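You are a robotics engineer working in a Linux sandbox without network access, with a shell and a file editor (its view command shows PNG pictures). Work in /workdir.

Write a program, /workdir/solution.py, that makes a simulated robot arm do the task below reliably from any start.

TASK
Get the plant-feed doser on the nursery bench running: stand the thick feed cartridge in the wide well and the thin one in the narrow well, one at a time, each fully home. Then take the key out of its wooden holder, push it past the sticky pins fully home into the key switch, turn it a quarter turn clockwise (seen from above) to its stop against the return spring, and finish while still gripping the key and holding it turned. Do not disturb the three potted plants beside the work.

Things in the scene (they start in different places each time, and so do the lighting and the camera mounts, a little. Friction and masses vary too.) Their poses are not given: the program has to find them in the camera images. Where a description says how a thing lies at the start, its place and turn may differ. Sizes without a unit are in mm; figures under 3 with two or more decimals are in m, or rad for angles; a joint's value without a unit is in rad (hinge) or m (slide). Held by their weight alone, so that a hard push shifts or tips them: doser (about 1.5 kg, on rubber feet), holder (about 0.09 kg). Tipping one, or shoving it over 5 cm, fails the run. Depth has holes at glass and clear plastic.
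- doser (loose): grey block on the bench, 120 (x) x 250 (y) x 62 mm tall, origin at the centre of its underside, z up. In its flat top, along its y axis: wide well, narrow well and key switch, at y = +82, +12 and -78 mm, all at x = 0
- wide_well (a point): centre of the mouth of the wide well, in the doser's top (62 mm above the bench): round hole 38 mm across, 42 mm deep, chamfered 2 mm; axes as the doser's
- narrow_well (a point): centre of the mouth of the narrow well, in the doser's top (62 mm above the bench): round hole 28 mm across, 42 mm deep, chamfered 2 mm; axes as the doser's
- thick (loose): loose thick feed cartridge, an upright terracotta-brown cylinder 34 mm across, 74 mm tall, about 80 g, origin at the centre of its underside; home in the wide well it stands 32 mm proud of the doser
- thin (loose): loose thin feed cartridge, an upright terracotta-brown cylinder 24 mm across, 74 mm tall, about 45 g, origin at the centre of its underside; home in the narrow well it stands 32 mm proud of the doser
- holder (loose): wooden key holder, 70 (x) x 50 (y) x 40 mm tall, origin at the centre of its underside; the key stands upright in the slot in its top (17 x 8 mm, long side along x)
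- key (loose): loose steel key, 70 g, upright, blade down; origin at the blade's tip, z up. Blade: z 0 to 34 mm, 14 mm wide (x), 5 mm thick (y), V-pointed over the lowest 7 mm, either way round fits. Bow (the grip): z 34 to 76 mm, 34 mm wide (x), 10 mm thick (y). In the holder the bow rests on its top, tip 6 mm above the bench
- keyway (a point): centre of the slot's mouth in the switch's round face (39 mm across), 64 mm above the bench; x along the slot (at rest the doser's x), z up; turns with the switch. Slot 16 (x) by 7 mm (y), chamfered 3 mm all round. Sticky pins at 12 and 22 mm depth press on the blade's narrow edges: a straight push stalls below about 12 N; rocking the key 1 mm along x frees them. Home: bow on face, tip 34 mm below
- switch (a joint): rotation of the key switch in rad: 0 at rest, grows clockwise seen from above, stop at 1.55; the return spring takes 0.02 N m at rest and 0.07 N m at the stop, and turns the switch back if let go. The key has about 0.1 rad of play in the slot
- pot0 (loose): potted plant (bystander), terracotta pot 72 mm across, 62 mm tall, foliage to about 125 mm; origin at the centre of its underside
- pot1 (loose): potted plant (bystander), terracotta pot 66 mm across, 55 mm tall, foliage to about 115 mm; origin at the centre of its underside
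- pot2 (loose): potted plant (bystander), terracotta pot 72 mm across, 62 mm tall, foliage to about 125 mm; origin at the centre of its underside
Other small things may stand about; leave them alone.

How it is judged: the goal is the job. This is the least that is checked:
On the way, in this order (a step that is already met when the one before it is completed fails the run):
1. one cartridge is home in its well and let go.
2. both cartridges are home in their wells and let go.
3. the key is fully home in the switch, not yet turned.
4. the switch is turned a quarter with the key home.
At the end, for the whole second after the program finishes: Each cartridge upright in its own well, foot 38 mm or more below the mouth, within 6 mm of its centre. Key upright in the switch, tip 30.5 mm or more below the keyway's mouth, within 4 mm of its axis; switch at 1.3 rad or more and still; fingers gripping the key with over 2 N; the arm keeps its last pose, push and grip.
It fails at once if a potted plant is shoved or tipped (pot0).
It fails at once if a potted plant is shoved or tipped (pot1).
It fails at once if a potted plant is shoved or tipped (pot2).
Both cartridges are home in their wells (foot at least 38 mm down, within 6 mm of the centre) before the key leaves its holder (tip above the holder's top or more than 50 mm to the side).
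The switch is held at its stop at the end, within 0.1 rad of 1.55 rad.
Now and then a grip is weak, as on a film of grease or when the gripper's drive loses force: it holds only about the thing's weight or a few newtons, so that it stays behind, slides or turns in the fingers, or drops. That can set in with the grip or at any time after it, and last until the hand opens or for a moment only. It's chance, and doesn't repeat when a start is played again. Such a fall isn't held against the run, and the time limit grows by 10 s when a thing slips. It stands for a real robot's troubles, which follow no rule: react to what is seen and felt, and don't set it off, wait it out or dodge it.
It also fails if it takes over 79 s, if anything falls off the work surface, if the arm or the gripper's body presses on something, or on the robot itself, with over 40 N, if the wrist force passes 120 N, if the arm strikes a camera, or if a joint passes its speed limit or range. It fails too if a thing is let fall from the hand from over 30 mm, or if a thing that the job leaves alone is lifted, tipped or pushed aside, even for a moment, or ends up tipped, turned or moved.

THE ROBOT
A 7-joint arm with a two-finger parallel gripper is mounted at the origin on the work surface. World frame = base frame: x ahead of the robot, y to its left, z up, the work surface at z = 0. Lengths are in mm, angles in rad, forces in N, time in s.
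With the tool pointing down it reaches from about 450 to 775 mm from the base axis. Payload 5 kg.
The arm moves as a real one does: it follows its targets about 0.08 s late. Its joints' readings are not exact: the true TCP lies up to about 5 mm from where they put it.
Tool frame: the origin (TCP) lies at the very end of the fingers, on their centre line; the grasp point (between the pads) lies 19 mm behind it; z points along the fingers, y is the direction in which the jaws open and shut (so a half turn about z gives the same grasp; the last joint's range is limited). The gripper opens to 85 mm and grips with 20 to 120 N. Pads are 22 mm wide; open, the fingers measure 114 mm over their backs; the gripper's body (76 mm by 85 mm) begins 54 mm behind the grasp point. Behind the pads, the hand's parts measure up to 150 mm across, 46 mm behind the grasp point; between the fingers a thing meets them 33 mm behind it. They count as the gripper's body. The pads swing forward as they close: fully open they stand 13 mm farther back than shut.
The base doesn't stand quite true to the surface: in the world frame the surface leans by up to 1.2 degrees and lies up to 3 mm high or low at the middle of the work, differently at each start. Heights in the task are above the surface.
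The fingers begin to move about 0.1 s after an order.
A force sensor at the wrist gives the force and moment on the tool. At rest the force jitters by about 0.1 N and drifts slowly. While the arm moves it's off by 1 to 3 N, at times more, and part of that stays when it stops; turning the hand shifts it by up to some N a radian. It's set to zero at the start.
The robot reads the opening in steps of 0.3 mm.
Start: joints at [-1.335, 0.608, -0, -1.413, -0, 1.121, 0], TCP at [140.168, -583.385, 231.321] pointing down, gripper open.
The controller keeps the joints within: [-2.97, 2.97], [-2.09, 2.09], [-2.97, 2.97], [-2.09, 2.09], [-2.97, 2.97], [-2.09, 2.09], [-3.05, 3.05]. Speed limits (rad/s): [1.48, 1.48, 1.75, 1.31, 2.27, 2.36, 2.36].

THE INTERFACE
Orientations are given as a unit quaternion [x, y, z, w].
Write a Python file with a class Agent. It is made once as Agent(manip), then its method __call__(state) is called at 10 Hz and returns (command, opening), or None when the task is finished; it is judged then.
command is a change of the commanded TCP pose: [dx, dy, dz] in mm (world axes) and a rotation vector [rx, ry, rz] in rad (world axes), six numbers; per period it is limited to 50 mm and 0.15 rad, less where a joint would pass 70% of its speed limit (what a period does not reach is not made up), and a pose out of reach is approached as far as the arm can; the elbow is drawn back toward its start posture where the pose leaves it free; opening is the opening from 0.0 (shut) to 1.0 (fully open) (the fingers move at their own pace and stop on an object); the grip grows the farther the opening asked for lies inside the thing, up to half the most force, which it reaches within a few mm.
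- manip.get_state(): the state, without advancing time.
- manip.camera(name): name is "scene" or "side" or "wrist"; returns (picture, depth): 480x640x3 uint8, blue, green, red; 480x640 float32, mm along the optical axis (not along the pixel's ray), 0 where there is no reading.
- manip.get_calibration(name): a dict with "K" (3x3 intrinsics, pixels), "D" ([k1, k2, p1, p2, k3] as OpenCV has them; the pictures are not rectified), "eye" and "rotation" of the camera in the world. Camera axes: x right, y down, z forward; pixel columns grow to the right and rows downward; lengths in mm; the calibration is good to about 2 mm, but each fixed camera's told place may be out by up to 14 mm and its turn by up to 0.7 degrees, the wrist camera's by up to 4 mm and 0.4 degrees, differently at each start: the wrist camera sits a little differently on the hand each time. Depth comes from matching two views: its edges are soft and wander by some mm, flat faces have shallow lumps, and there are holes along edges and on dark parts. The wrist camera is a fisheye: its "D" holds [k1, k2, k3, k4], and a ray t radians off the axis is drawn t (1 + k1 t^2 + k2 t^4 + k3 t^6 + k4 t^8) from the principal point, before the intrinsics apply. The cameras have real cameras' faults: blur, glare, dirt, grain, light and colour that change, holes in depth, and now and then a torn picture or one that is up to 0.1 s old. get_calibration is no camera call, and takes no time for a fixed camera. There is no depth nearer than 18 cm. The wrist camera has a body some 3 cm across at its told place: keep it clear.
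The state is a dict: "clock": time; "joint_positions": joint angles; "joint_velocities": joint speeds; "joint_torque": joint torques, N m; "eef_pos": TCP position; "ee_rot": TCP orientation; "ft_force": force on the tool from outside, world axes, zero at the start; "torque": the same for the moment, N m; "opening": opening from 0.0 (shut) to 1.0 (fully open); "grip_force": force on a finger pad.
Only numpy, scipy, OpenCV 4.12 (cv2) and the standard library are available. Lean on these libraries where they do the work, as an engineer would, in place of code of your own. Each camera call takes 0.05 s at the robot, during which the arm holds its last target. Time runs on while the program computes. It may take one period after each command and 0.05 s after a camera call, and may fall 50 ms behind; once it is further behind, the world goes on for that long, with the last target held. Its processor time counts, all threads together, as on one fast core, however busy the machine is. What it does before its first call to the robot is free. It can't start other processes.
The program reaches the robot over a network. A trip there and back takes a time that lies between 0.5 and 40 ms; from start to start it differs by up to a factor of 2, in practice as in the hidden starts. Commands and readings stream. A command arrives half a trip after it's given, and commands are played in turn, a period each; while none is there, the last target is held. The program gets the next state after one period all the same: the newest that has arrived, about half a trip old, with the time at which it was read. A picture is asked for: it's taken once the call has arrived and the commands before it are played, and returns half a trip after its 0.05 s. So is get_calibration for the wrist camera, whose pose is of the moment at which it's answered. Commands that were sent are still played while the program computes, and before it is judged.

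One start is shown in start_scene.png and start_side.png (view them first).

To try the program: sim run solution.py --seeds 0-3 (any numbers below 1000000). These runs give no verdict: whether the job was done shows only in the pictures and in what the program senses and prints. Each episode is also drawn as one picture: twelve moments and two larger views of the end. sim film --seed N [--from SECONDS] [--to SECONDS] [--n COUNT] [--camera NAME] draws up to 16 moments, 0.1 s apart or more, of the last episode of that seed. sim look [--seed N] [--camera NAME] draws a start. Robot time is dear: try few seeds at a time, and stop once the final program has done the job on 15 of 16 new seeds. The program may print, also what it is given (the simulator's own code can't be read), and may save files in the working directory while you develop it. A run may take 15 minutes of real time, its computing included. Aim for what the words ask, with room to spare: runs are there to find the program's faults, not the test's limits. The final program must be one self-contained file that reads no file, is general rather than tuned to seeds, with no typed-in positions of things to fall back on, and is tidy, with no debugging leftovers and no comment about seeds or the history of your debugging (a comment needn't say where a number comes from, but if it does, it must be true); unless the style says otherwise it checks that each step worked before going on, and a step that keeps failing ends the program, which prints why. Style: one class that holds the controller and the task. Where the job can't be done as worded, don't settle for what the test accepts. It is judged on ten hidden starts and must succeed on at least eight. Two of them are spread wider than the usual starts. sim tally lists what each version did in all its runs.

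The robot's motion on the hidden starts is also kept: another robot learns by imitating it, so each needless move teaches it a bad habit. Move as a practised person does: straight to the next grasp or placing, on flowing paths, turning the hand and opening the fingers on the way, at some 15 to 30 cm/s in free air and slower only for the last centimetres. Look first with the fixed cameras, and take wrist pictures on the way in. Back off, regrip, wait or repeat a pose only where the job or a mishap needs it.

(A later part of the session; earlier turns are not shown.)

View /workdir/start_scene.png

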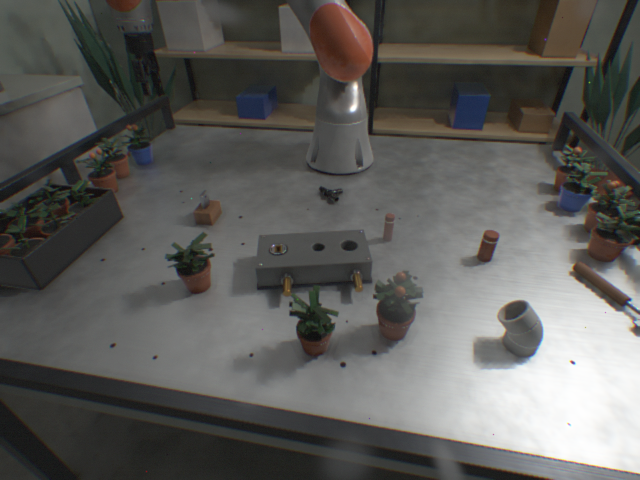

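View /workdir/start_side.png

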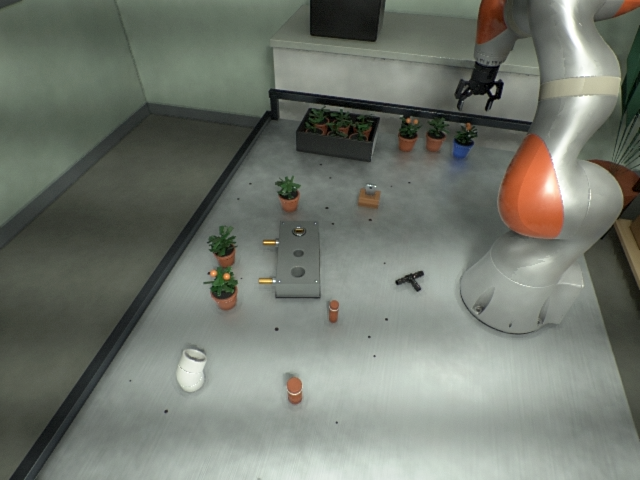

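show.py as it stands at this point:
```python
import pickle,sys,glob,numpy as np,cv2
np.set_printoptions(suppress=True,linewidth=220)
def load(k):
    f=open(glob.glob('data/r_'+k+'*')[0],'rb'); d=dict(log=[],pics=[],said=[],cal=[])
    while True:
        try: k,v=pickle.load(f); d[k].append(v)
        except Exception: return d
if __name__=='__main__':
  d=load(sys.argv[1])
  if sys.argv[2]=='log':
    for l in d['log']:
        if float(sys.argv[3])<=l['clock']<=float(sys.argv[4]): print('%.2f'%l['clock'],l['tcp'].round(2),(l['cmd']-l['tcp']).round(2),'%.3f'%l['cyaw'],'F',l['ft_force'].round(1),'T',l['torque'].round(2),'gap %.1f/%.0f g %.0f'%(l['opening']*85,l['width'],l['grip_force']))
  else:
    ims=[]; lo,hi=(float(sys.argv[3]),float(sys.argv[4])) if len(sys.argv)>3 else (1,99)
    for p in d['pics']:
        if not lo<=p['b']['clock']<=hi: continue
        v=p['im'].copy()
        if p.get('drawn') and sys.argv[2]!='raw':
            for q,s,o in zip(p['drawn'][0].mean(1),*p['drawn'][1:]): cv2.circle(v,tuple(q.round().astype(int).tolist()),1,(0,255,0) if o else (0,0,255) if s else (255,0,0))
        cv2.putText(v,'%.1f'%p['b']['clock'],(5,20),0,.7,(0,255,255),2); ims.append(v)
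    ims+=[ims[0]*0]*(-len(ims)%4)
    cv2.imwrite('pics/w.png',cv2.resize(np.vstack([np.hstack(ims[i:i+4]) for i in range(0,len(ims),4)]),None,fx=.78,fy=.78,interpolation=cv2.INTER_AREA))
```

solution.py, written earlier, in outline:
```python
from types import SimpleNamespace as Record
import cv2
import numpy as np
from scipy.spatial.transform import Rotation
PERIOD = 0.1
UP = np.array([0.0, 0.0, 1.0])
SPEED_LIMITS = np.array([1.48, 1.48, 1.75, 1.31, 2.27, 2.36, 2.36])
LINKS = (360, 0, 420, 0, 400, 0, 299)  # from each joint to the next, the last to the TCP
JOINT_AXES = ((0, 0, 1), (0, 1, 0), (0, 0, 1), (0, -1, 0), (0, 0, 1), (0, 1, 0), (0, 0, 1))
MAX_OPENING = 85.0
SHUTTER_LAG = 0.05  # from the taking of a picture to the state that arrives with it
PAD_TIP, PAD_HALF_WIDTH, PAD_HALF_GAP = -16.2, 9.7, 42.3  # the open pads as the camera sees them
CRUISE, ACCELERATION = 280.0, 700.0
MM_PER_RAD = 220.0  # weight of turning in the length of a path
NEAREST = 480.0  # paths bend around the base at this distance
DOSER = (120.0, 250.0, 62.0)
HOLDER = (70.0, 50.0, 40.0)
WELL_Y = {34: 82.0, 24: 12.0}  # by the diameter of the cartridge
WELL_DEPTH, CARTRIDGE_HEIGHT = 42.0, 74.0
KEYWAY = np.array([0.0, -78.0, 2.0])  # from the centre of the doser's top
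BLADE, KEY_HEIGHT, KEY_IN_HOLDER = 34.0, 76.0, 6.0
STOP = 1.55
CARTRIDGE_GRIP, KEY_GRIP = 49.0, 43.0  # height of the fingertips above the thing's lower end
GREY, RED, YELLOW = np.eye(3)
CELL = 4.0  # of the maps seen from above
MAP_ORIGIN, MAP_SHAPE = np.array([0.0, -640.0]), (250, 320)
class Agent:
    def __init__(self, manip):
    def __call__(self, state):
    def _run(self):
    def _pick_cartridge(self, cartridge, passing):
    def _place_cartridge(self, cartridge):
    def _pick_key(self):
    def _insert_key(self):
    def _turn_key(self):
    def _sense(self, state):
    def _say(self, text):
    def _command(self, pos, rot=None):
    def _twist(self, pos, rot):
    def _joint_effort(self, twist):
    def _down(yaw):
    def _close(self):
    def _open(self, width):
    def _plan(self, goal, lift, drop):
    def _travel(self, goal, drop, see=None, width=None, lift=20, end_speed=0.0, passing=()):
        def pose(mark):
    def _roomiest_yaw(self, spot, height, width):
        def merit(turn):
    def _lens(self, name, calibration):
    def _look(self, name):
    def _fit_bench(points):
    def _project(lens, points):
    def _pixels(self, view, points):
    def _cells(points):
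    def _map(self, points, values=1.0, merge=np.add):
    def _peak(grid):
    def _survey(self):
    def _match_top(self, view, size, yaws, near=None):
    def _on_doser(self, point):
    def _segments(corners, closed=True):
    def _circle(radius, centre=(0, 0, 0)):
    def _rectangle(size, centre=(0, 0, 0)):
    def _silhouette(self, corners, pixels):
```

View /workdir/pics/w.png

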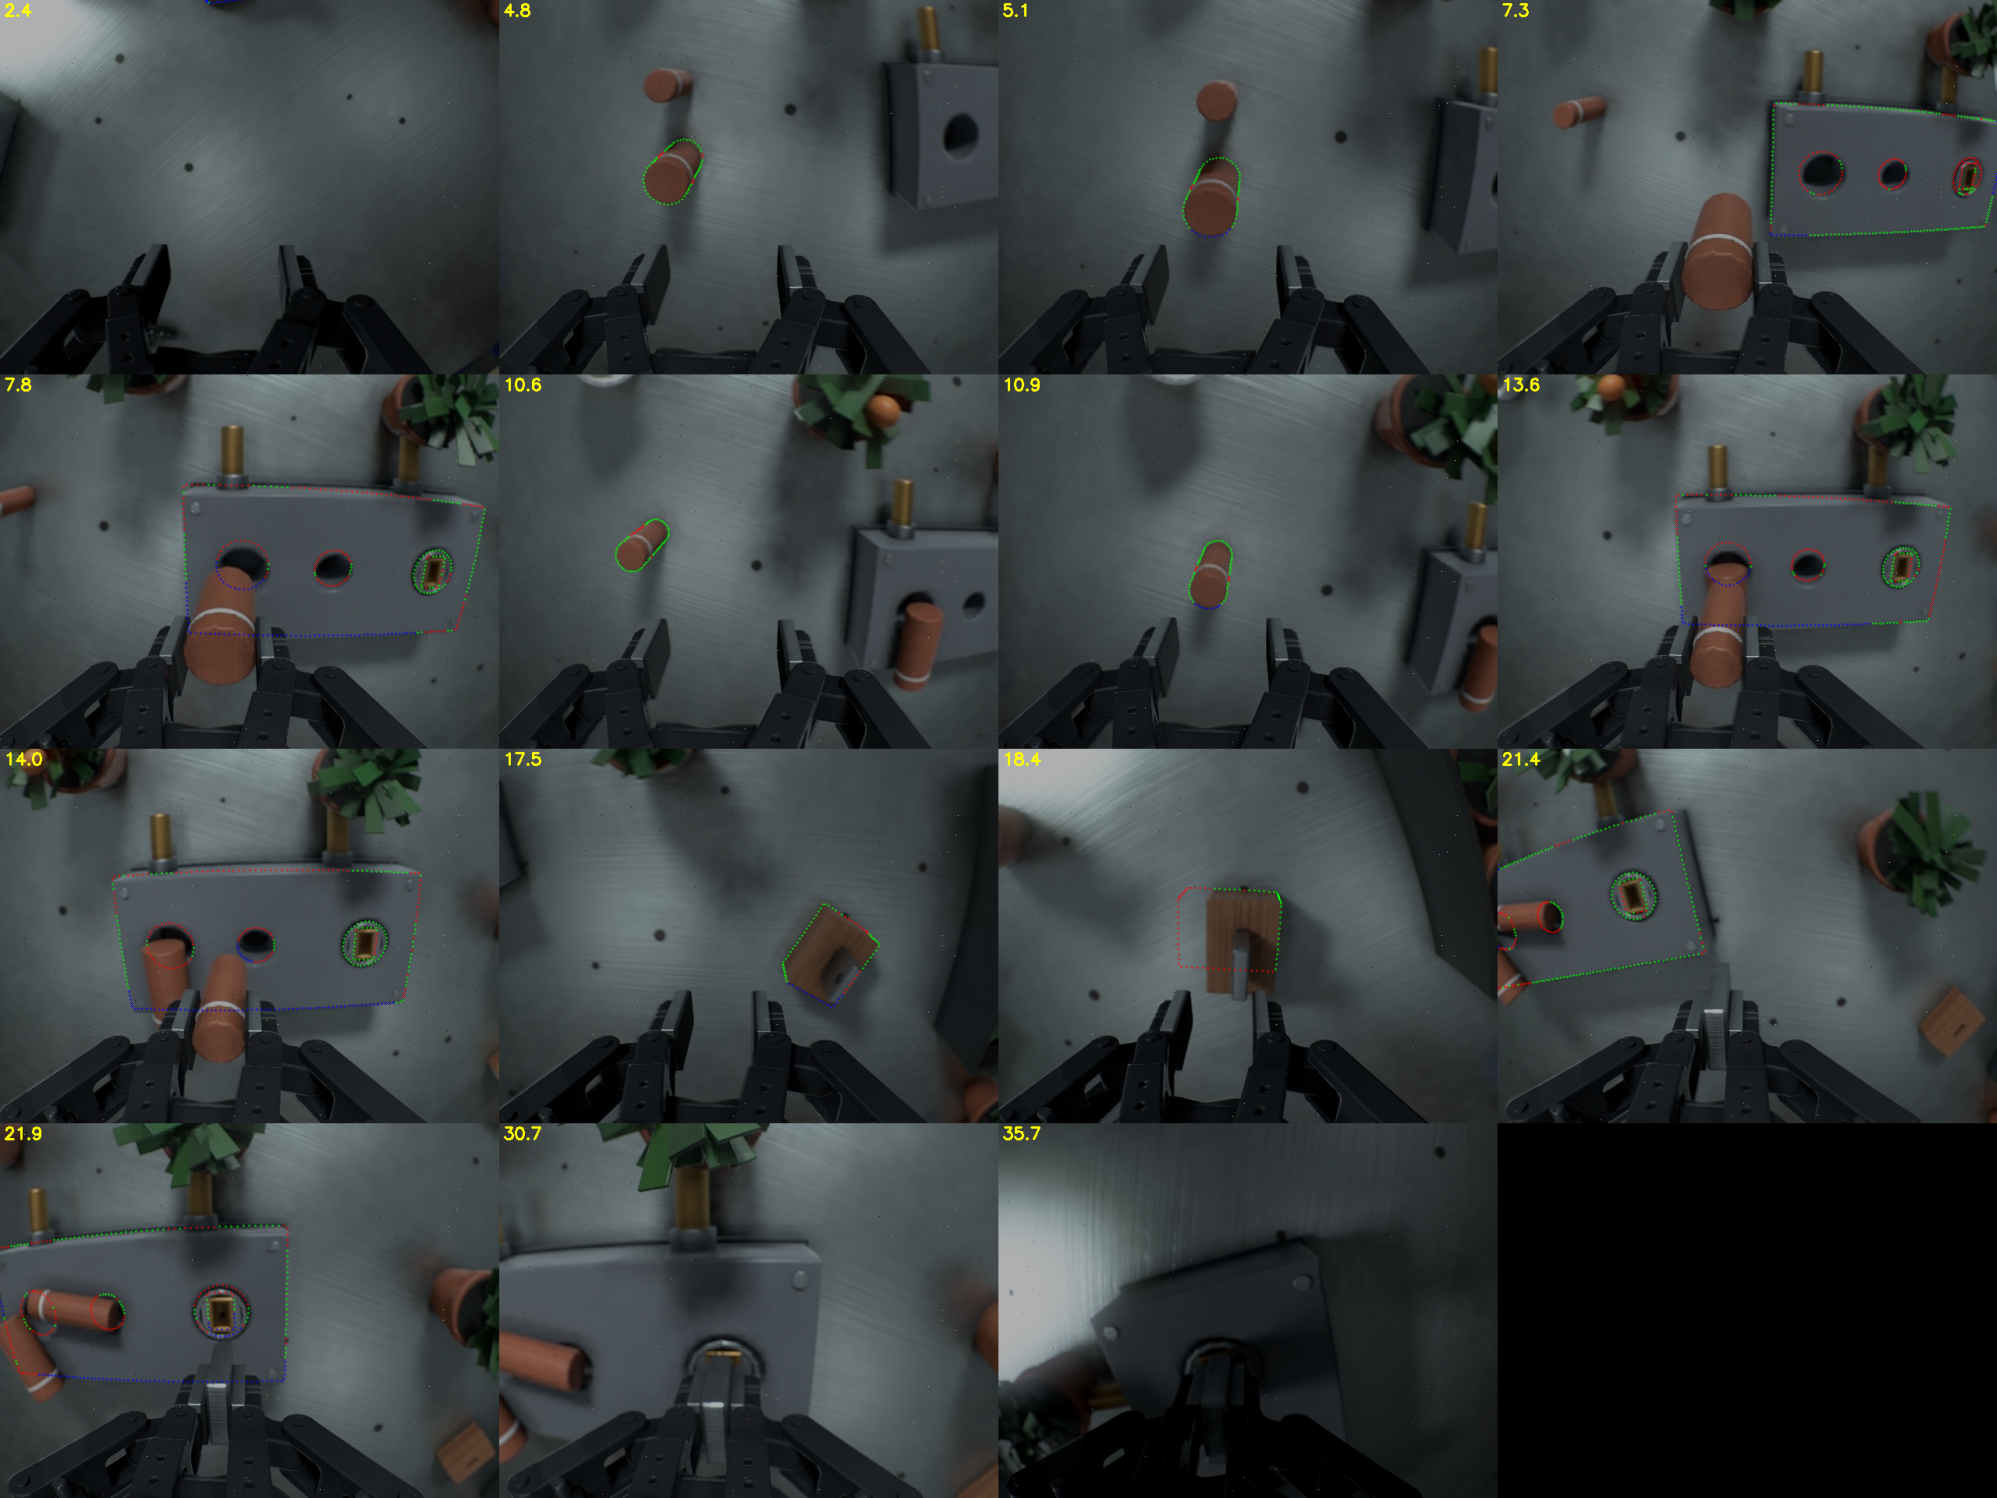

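```bash
cd /workdir; python3 show.py 1216.88 pics; python3 show.py 1216.88 log 11 17.6 | cut -c1-150 | awk 'NR<14 || NR%3==0'
```

View /workdir/pics/w.png

```text
11.07 [543.56 329.29  53.03] [ 0.08  0.04 -0.98] -0.421 F [-2.8 -0.7 -0.8] T [-0.04  0.09  0.01] gap 44.1/0 g 0
11.17 [543.58 329.31  52.11] [ 0.05  0.02 -0.06] -0.421 F [-3.2 -0.7 -0.2] T [-0.05  0.1   0.02] gap 44.1/0 g 0
11.27 [543.61 329.34  52.04] [ 0.02 -0.01  0.01] -0.421 F [-2.9 -0.7 -0.1] T [-0.03  0.1   0.02] gap 34.5/0 g 0
11.37 [543.74 329.41  52.21] [-0.11 -0.08 -0.16] -0.421 F [-2.8 -0.7  6.5] T [-0.07  0.19  0.02] gap 21.9/0 g 59
11.47 [543.75 329.41  52.24] [-0.11 -0.08  6.81] -0.421 F [-3.4 -0.9  5.2] T [-0.08  0.2   0.03] gap 21.9/0 g 59
11.57 [543.54 329.29  53.2 ] [ 0.09  0.01 19.85] -0.421 F [-3.2 -0.7 -2.2] T [-0.04  0.11  0.03] gap 21.9/0 g 59
11.67 [543.43 329.22  60.27] [-0.02 -2.21 33.61] -0.421 F [-3.1 -1.2 -1.8] T [-0.04  0.1   0.01] gap 23.2/0 g 21
11.77 [543.44 328.84  74.44] [ -0.99 -11.86  45.46] -0.421 F [-3.2 -0.7 -2. ] T [0.   0.1  0.01] gap 23.2/0 g 19
11.87 [543.11 325.73  95.2 ] [ -2.26 -25.7   46.82] -0.421 F [-3.8  0.8 -1.7] T [0.07 0.09 0.02] gap 23.2/0 g 19
11.97 [542.4  315.76 120.03] [ -3.63 -37.47  39.42] -0.421 F [-2.5  0.7 -0.1] T [0.06 0.09 0.01] gap 23.2/0 g 19
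12.07 [540.95 298.93 141.98] [ -4.52 -45.2   30.66] -0.421 F [-2.5  0.4  0.4] T [0.04 0.08 0.02] gap 23.2/0 g 19
12.17 [538.97 277.3  159.38] [ -5.03 -49.73  22.84] -0.421 F [-2.8 -0.2 -0.1] T [0.02 0.09 0.02] gap 23.2/0 g 19
12.27 [536.66 252.8  172.54] [ -5.3  -52.33  16.2 ] -0.421 F [-3.1  0.2  0.2] T [0.01 0.09 0.02] gap 23.2/0 g 19
12.47 [531.6  199.57 188.56] [ -5.53 -54.54   5.17] -0.421 F [-3.5  0.6  0.6] T [-0.02  0.09  0.03] gap 23.2/0 g 19
12.77 [523.69 116.39 191.76] [ -5.42 -53.29 -12.18] -0.421 F [-3.4 -0.8  0.5] T [-0.04  0.09  0.02] gap 23.2/0 g 19
13.14 [514.66  44.36 168.65] [ -4.08 -18.57 -21.41] -0.421 F [-2.8 -2.8  0.1] T [-0.13  0.1   0.02] gap 23.2/0 g 19
13.52 [511.82  22.51 138.37] [  1.3   -1.83 -12.01] -0.421 F [-3.2 -0.6 -0.6] T [-0.05  0.11  0.01] gap 23.2/0 g 19
13.82 [513.03  20.69 122.85] [ 0.09 -0.   -2.46] -0.421 F [-3.  -0.9 -1. ] T [-0.04  0.1   0.02] gap 23.2/0 g 19
14.12 [513.1   20.68 119.35] [ 0.02  0.01 -1.96] -0.421 F [-2.8 -0.8 -0.2] T [-0.03  0.09  0.02] gap 23.2/0 g 19
14.42 [513.1   20.69 116.35] [ 0.01 -0.01 -1.96] -0.421 F [-2.8 -0.6 -0.2] T [-0.04  0.11  0.03] gap 23.2/0 g 19
14.72 [513.13  20.7  113.4 ] [-0.01 -0.01 -2.  ] -0.421 F [-3.2 -0.8  1.8] T [-0.02  0.16  0.02] gap 23.2/0 g 19
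15.02 [513.08  20.72 104.17] [  0.03  -0.03 -13.07] -0.421 F [-4.2 -0.7 -0.5] T [0.06 0.32 0.01] gap 22.2/0 g 59
15.32 [512.98  20.71  86.74] [ 0.13 -0.02 -5.3 ] -0.421 F [-3.7 -0.6 -0.6] T [0.03 0.25 0.  ] gap 22.2/0 g 59
15.62 [513.    20.71  79.92] [ 0.11 -0.02 -1.79] -0.421 F [-3.3 -0.5 -0.1] T [0.05 0.28 0.03] gap 22.2/0 g 59
15.92 [513.    20.72  77.56] [ 0.12 -0.03 -0.95] -0.421 F [-3.6 -0.3 -0.2] T [0.05 0.29 0.02] gap 22.2/0 g 59
16.22 [513.    20.72  76.06] [ 0.11 -0.03 -0.95] -0.421 F [-3.7 -0.4 -0.1] T [0.06 0.29 0.02] gap 22.2/0 g 59
16.52 [513.01  20.72  74.56] [ 0.11 -0.03 -0.95] -0.421 F [-3.8 -0.2  0.1] T [0.06 0.31 0.02] gap 22.2/0 g 59
16.82 [513.01  20.71  73.06] [ 0.11 -0.03 -0.95] -0.421 F [-3.6 -0.2 -0.1] T [0.06 0.31 0.01] gap 22.2/0 g 59
17.12 [513.    20.71  71.55] [ 0.11 -0.02 -0.95] -0.421 F [-3.6 -0.3  0.2] T [0.06 0.32 0.02] gap 22.2/0 g 59
17.42 [513.    20.72  70.06] [ 0.11 -0.03 -0.95] -0.421 F [-3.8 -0.5 -0.3] T [0.05 0.32 0.03] gap 22.2/0 g 59
```

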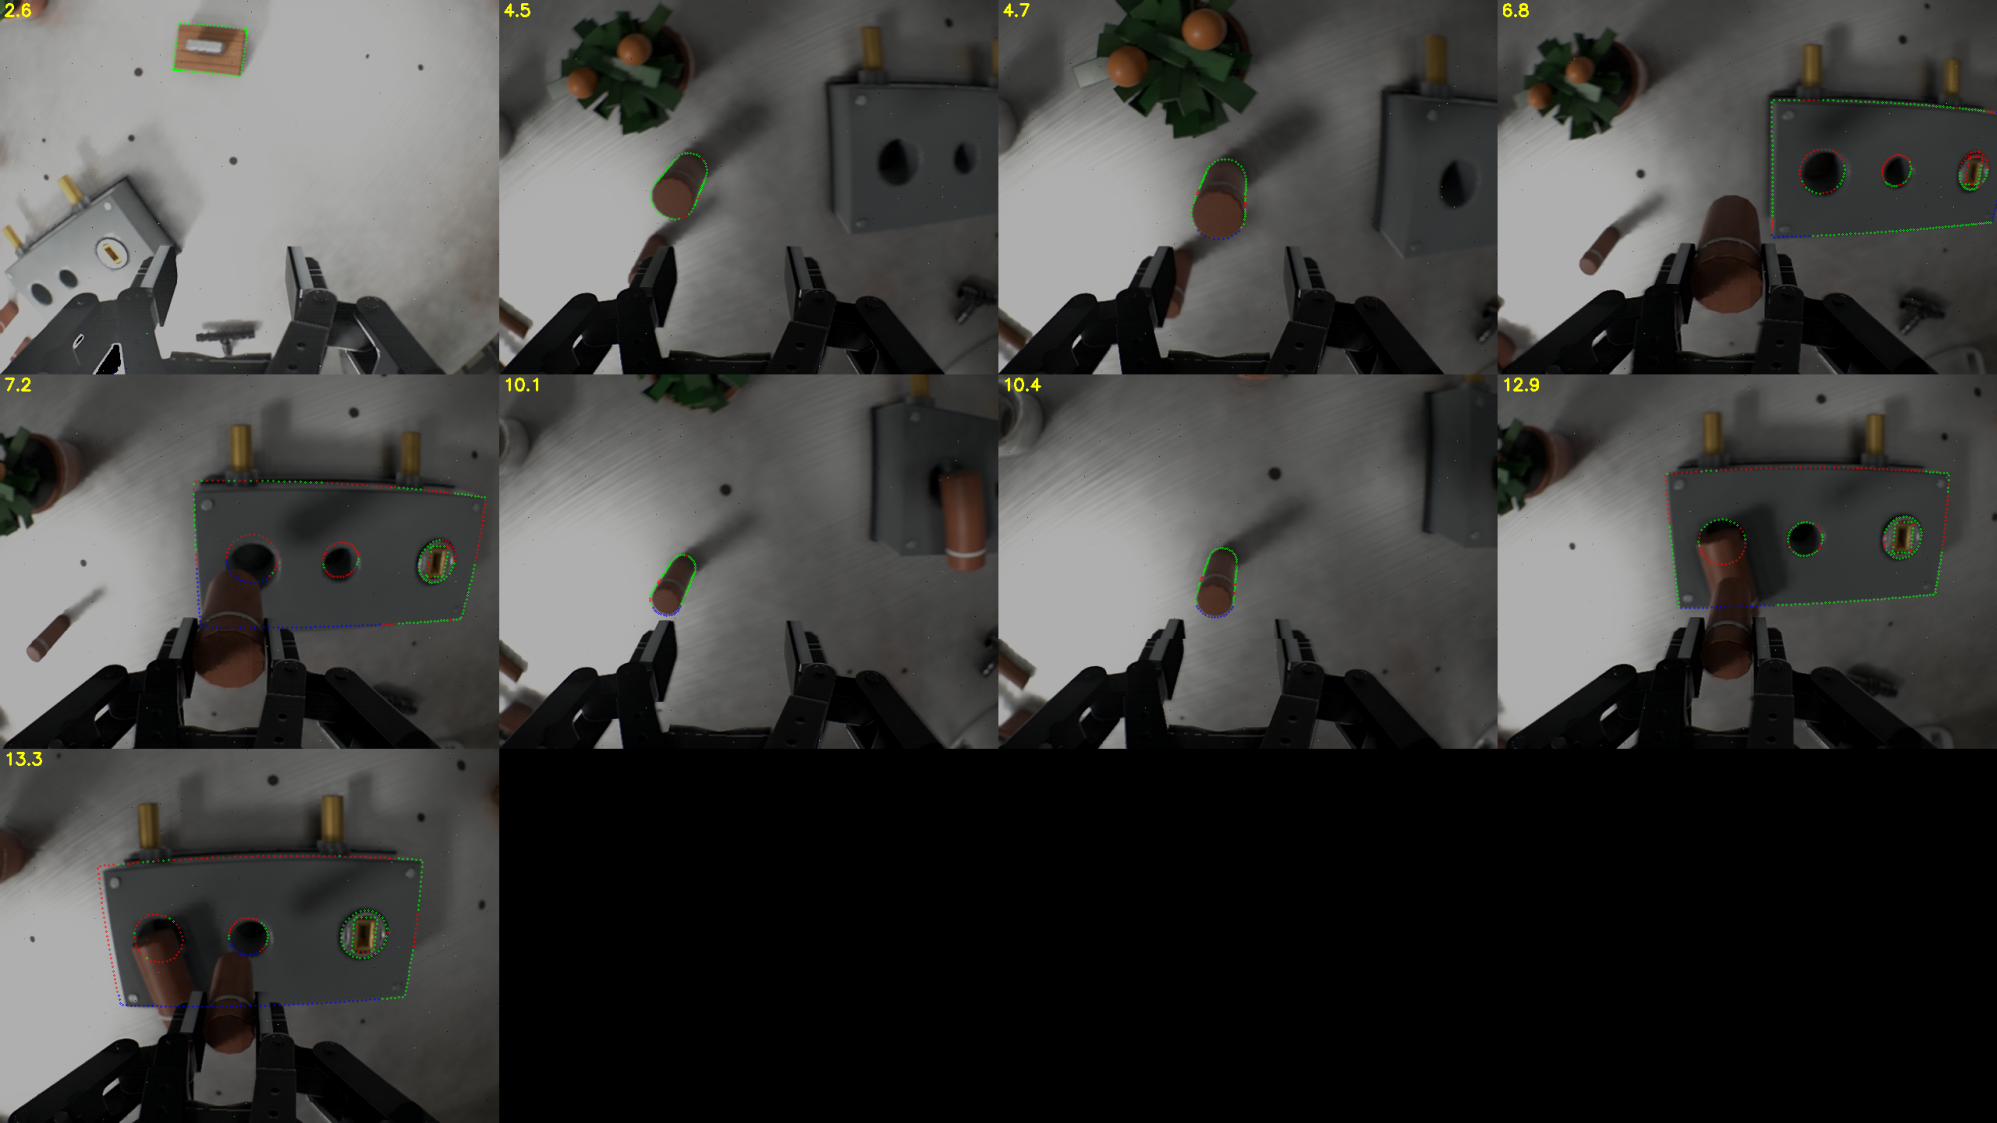

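```bash
cd /workdir; cat > rep.py <<'E'
import pickle,sys,numpy as np,cv2,time,glob,io,contextlib
np.set_printoptions(suppress=True,linewidth=200)
import solution as S
from show import load
class P:
    def __init__(s,d): s.d=d; s.i=0; s.k='a'; s.cal=dict(d['cal'][::-1])
    def get_calibration(s,n): return s.cal[n]
    def get_state(s): return s.d['pics'][s.i][s.k]
    def camera(s,n):
        p=s.d['pics'][s.i]; s.k='b'; return p['im'],p['d']
def agent(key):
    d=load(key); m=P(d); a=S.Agent(m); a._sense(d['log'][0])
    with contextlib.redirect_stdout(io.StringIO()): a._calibrate_wrist()
    return d,a
def view(d,a,i):
    p=d['pics'][i]; a.manip.i=i; a.manip.k='a'
    for k,v in p['me'].items():
        if k!='level': setattr(a,k,pickle.loads(v))
    a._sense(p['a']); a.trail=[(l['clock'],l['eef_pos'],l['ee_rot']) for l in d['log'] if l['clock']<=p['a']['clock']]
    return a._look(p['name'])
def at(d,t): return int(np.argmin([abs(p['b']['clock']-t) for p in d['pics']]))
def overlay(p,v,z=1):
    im=cv2.resize(p['im'],None,fx=z,fy=z,interpolation=cv2.INTER_CUBIC)
    if getattr(v,'drawn',None):
        for q,s,o in zip(v.drawn[0].mean(1),*v.drawn[1:]): cv2.circle(im,tuple(((q+.5)*z-.5).round().astype(int).tolist()),1,(0,255,0) if o else (0,0,255) if s else (255,0,0),-1)
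    return im
def sheet(ims,n,name='w',f=1):
    ims=ims+[ims[0]*0]*(-len(ims)%n); cv2.imwrite('pics/%s.png'%name,cv2.resize(np.vstack([np.hstack(ims[i:i+n]) for i in range(0,len(ims),n)]),None,fx=f,fy=f,interpolation=cv2.INTER_AREA))
E
cat > t1.py <<'E'
from rep import *
ims=[]
for key,ts in [('1231.96',[7.8,14,21.4,21.9,30.7]),('1216.88',[7.2,12.9])]:
    d,a=agent(key)
    for t in ts:
        p=d['pics'][at(d,t)]; c=lambda im:cv2.resize(im[210:450,200:380],None,fx=2.6,fy=2.6,interpolation=cv2.INTER_CUBIC)
        ims+=[c((255*(p['im']/255)**.7).astype('u1')),c(cv2.applyColorMap(np.clip((p['d']-160)*2.5,0,255).astype('u1'),cv2.COLORMAP_TURBO))]
sheet(ims[:12],4)
E
python3 t1.py
```

View /workdir/pics/w.png

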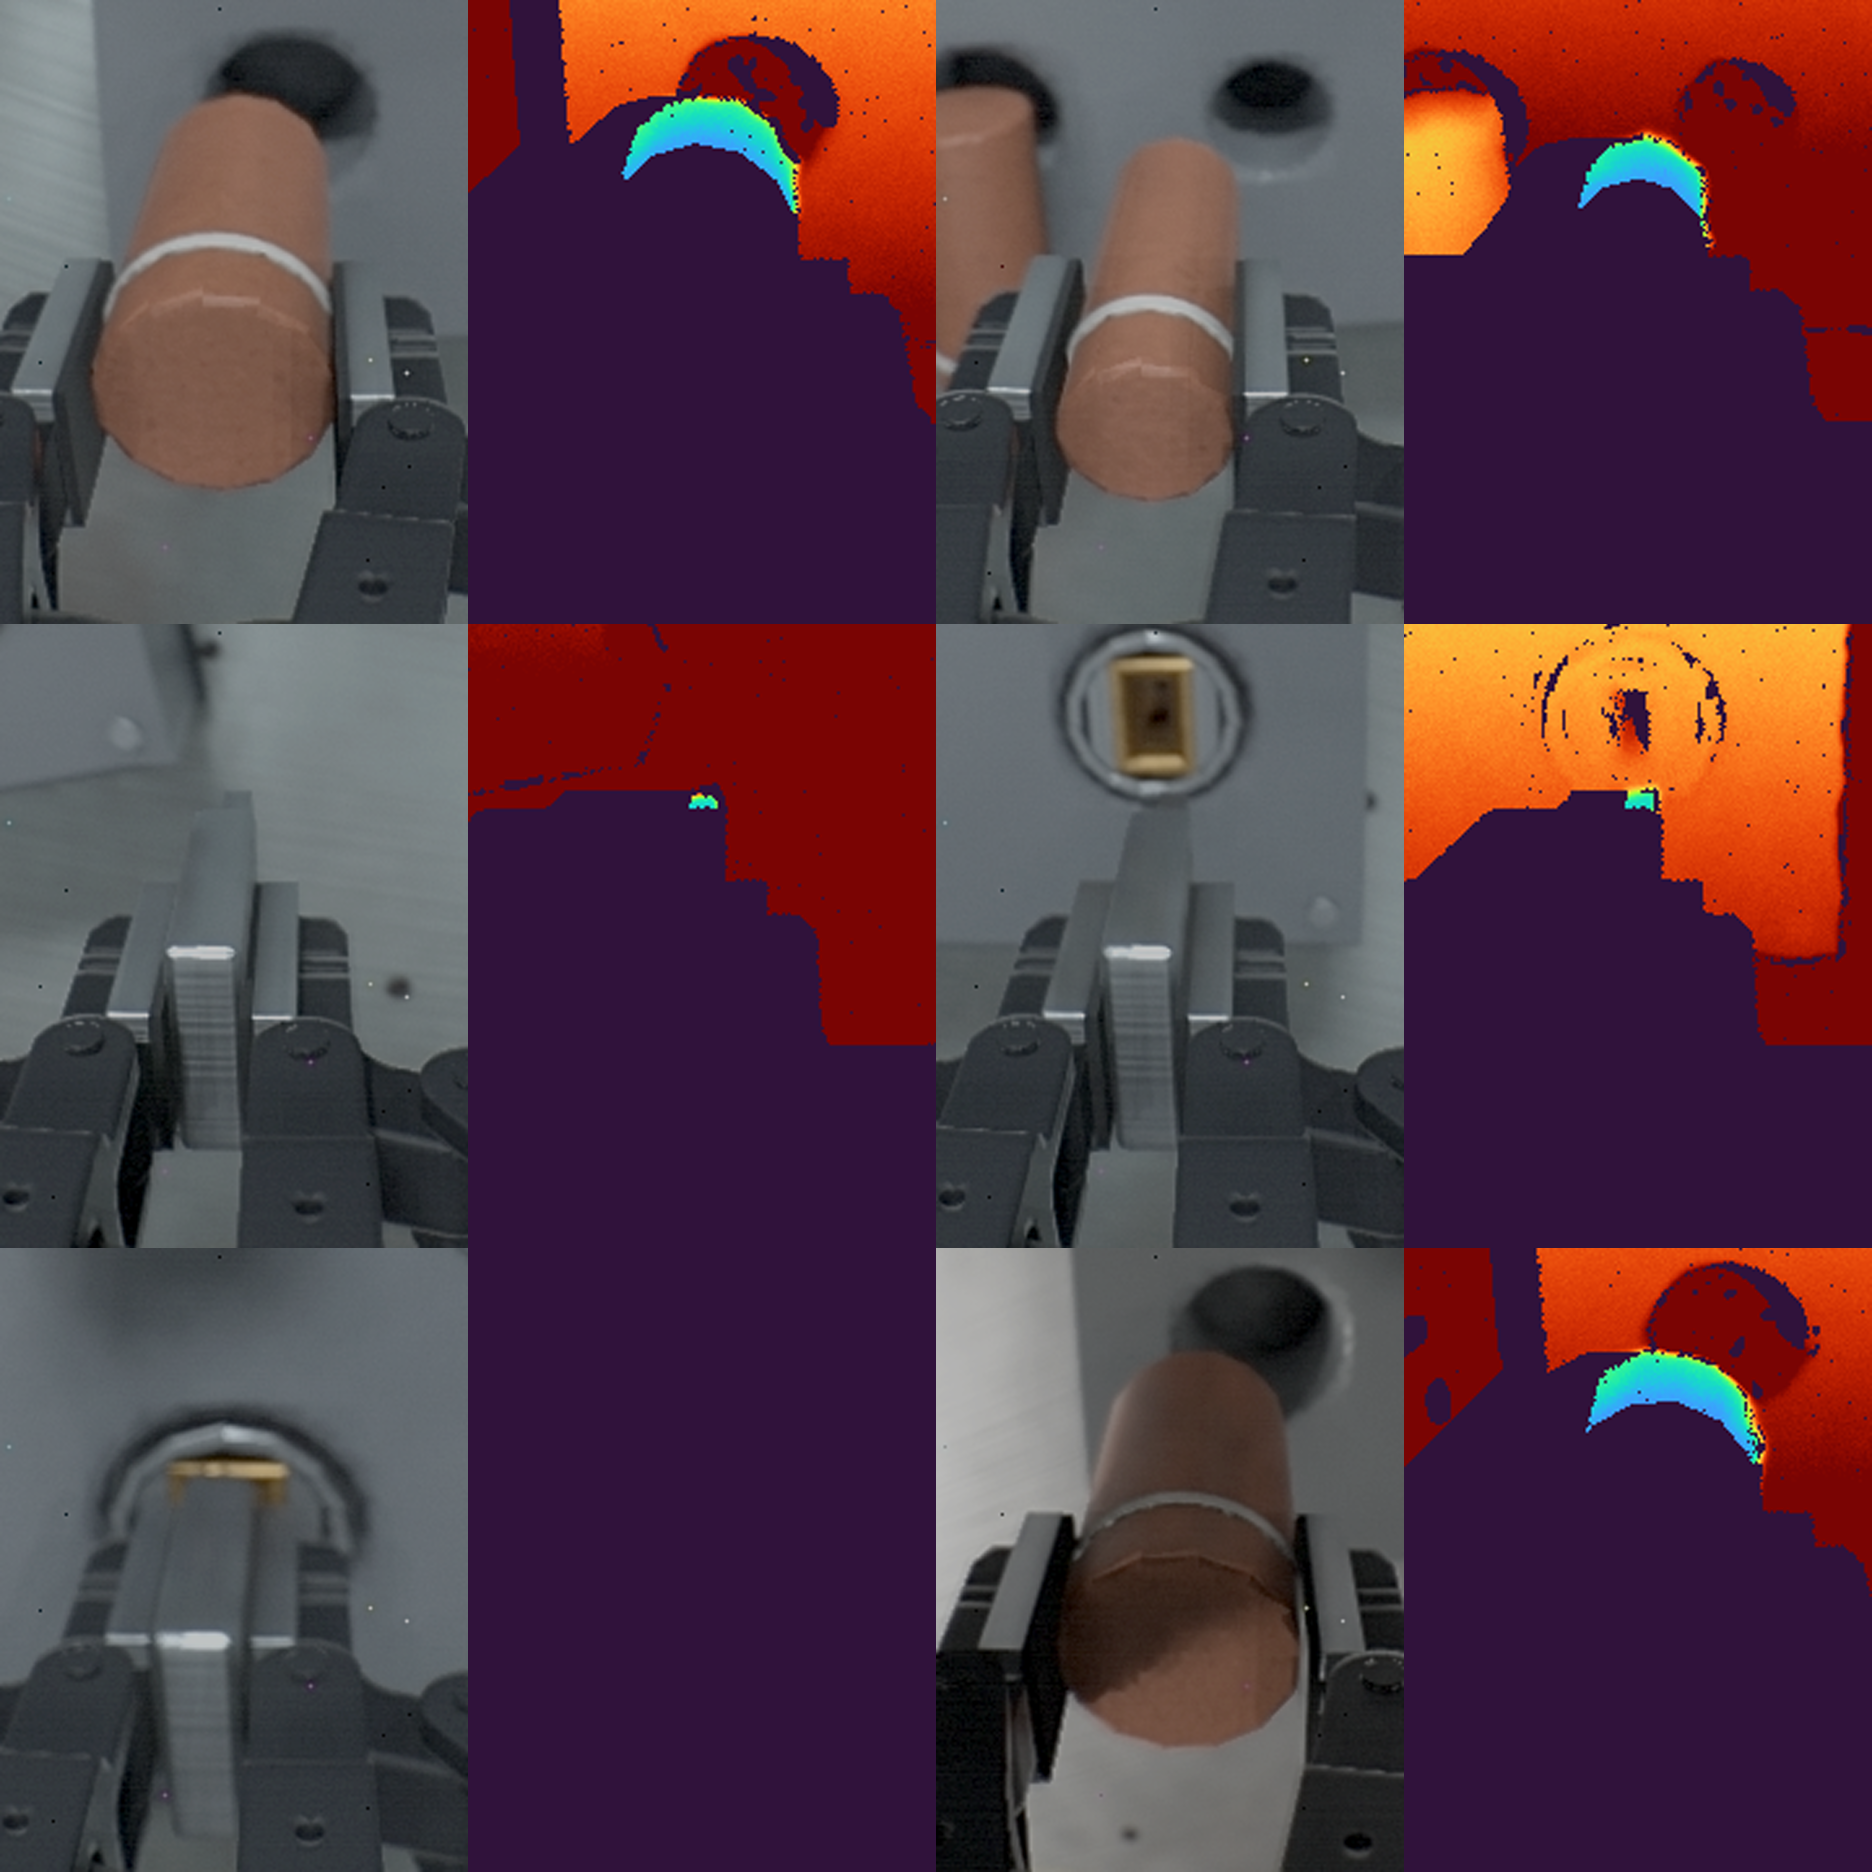

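```bash
cd /workdir; cat > t2.py <<'E'
from rep import *
from solution import *
ims=[]
def see(self,view,zs):
    guess = self._match_top(view, DOSER, self.doser.yaw + np.linspace(-0.12, 0.12, 7), self.doser.pos)
    eye=Rotation.from_rotvec(-guess.yaw*UP).apply(view.eye-guess.pos)
    top=self._rectangle(DOSER)
    parts=[]
    for a,b in zip(top,np.roll(top,-1,0)):
        m=(a+b)/2
        if (eye-m)@m/np.linalg.norm(m)<-10: parts.append((self._segments([a,b],False),(*GREY,1)))
    parts+=[(self._segments(self._circle(19.5, KEYWAY)), (*-GREY, 0)),(self._segments(self._rectangle((28, 19), KEYWAY)), (*-YELLOW, 0))]
    parts += [(self._segments(self._circle(d / 2 + 2.5, (0, y, -1.5))), (*GREY, 0)) for d, y in WELL_Y.items()]
    parts+=[(self._segments(self._circle(4.1,c)[::3]),(*-GREY,0)) for c in self._rectangle((100,230),(0,0,1))]
    contrast = np.repeat([mix for _, mix in parts], [len(o) for o,_ in parts], axis=0)
    pos, yaw, quality = self._fit_upright(view, np.concatenate([o for o,_ in parts]), contrast, guess.pos, guess.yaw,(5, 5, zs, 0.03), (12, 7, 4, 4))
    print('  ',pos.round(2),round(yaw,4),round(quality,2),end='')
for key,ts in [('1231.96',[7.3,7.8,13.6,14,21.4,21.9]),('1216.88',[6.8,7.2,12.9,13.3])]:
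    d,a=agent(key)
    for t in ts:
        i=at(d,t); v=view(d,a,i); p=d['pics'][i]; print(t,(p['b']['eef_pos']-p['a']['eef_pos']).round(1),round(p['b']['clock']-p['a']['clock'],3),end=''); see(a,v,4); see(a,v,.1); print(); ims.append(overlay(d['pics'][i],v))
sheet(ims[:9],3)
E
python3 t2.py
```

View /workdir/pics/w.png

```text
7.3 [  6.3 -16.2  -2.2] 0.067   [645.65  43.47  72.5 ] 0.3602 0.82   [645.93  44.19  73.98] 0.361 0.81
7.8 [ 1.  -2.9 -7. ] 0.067   [645.03  44.42  74.82] 0.3624 0.77   [644.86  44.17  74.22] 0.364 0.77
13.6 [  2.7 -16.8  -4.2] 0.067   [644.6   44.36  74.37] 0.3607 0.75   [644.49  44.26  73.96] 0.361 0.72
14 [ 0.6 -5.3 -7. ] 0.067   [646.04  35.86  66.58] 0.36 0.75   [645.74  35.73  65.63] 0.3608 0.73
21.4 [ 4.1 14.9 -3.7] 0.067   [643.94  43.9   74.44] 0.3586 0.68   [643.52  44.44  73.14] 0.3584 0.69
21.9 [ 0.8  5.  -6.1] 0.075   [645.69  46.48  72.11] 0.3478 0.51   [646.27  46.54  73.61] 0.3469 0.45
6.8 [ -7.5 -19.9   0.6] 0.083   [504.65  10.07  64.  ] -0.3841 0.88   [505.55  10.57  65.8 ] -0.3838 0.85
7.2 [-1.9 -7.5 -8.9] 0.083   [505.08  11.24  63.69] -0.3837 0.83   [505.67  11.48  65.24] -0.3838 0.75
12.9 [ -2.  -18.9  -5.6] 0.075   [505.27  11.86  64.96] -0.3873 0.76   [505.7   11.96  66.22] -0.3862 0.73
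13.3 [-1.2 -4.9 -7.6] 0.075   [504.83   8.99  61.54] -0.3863 0.83   [507.01  10.11  66.35] -0.3832 0.57
```

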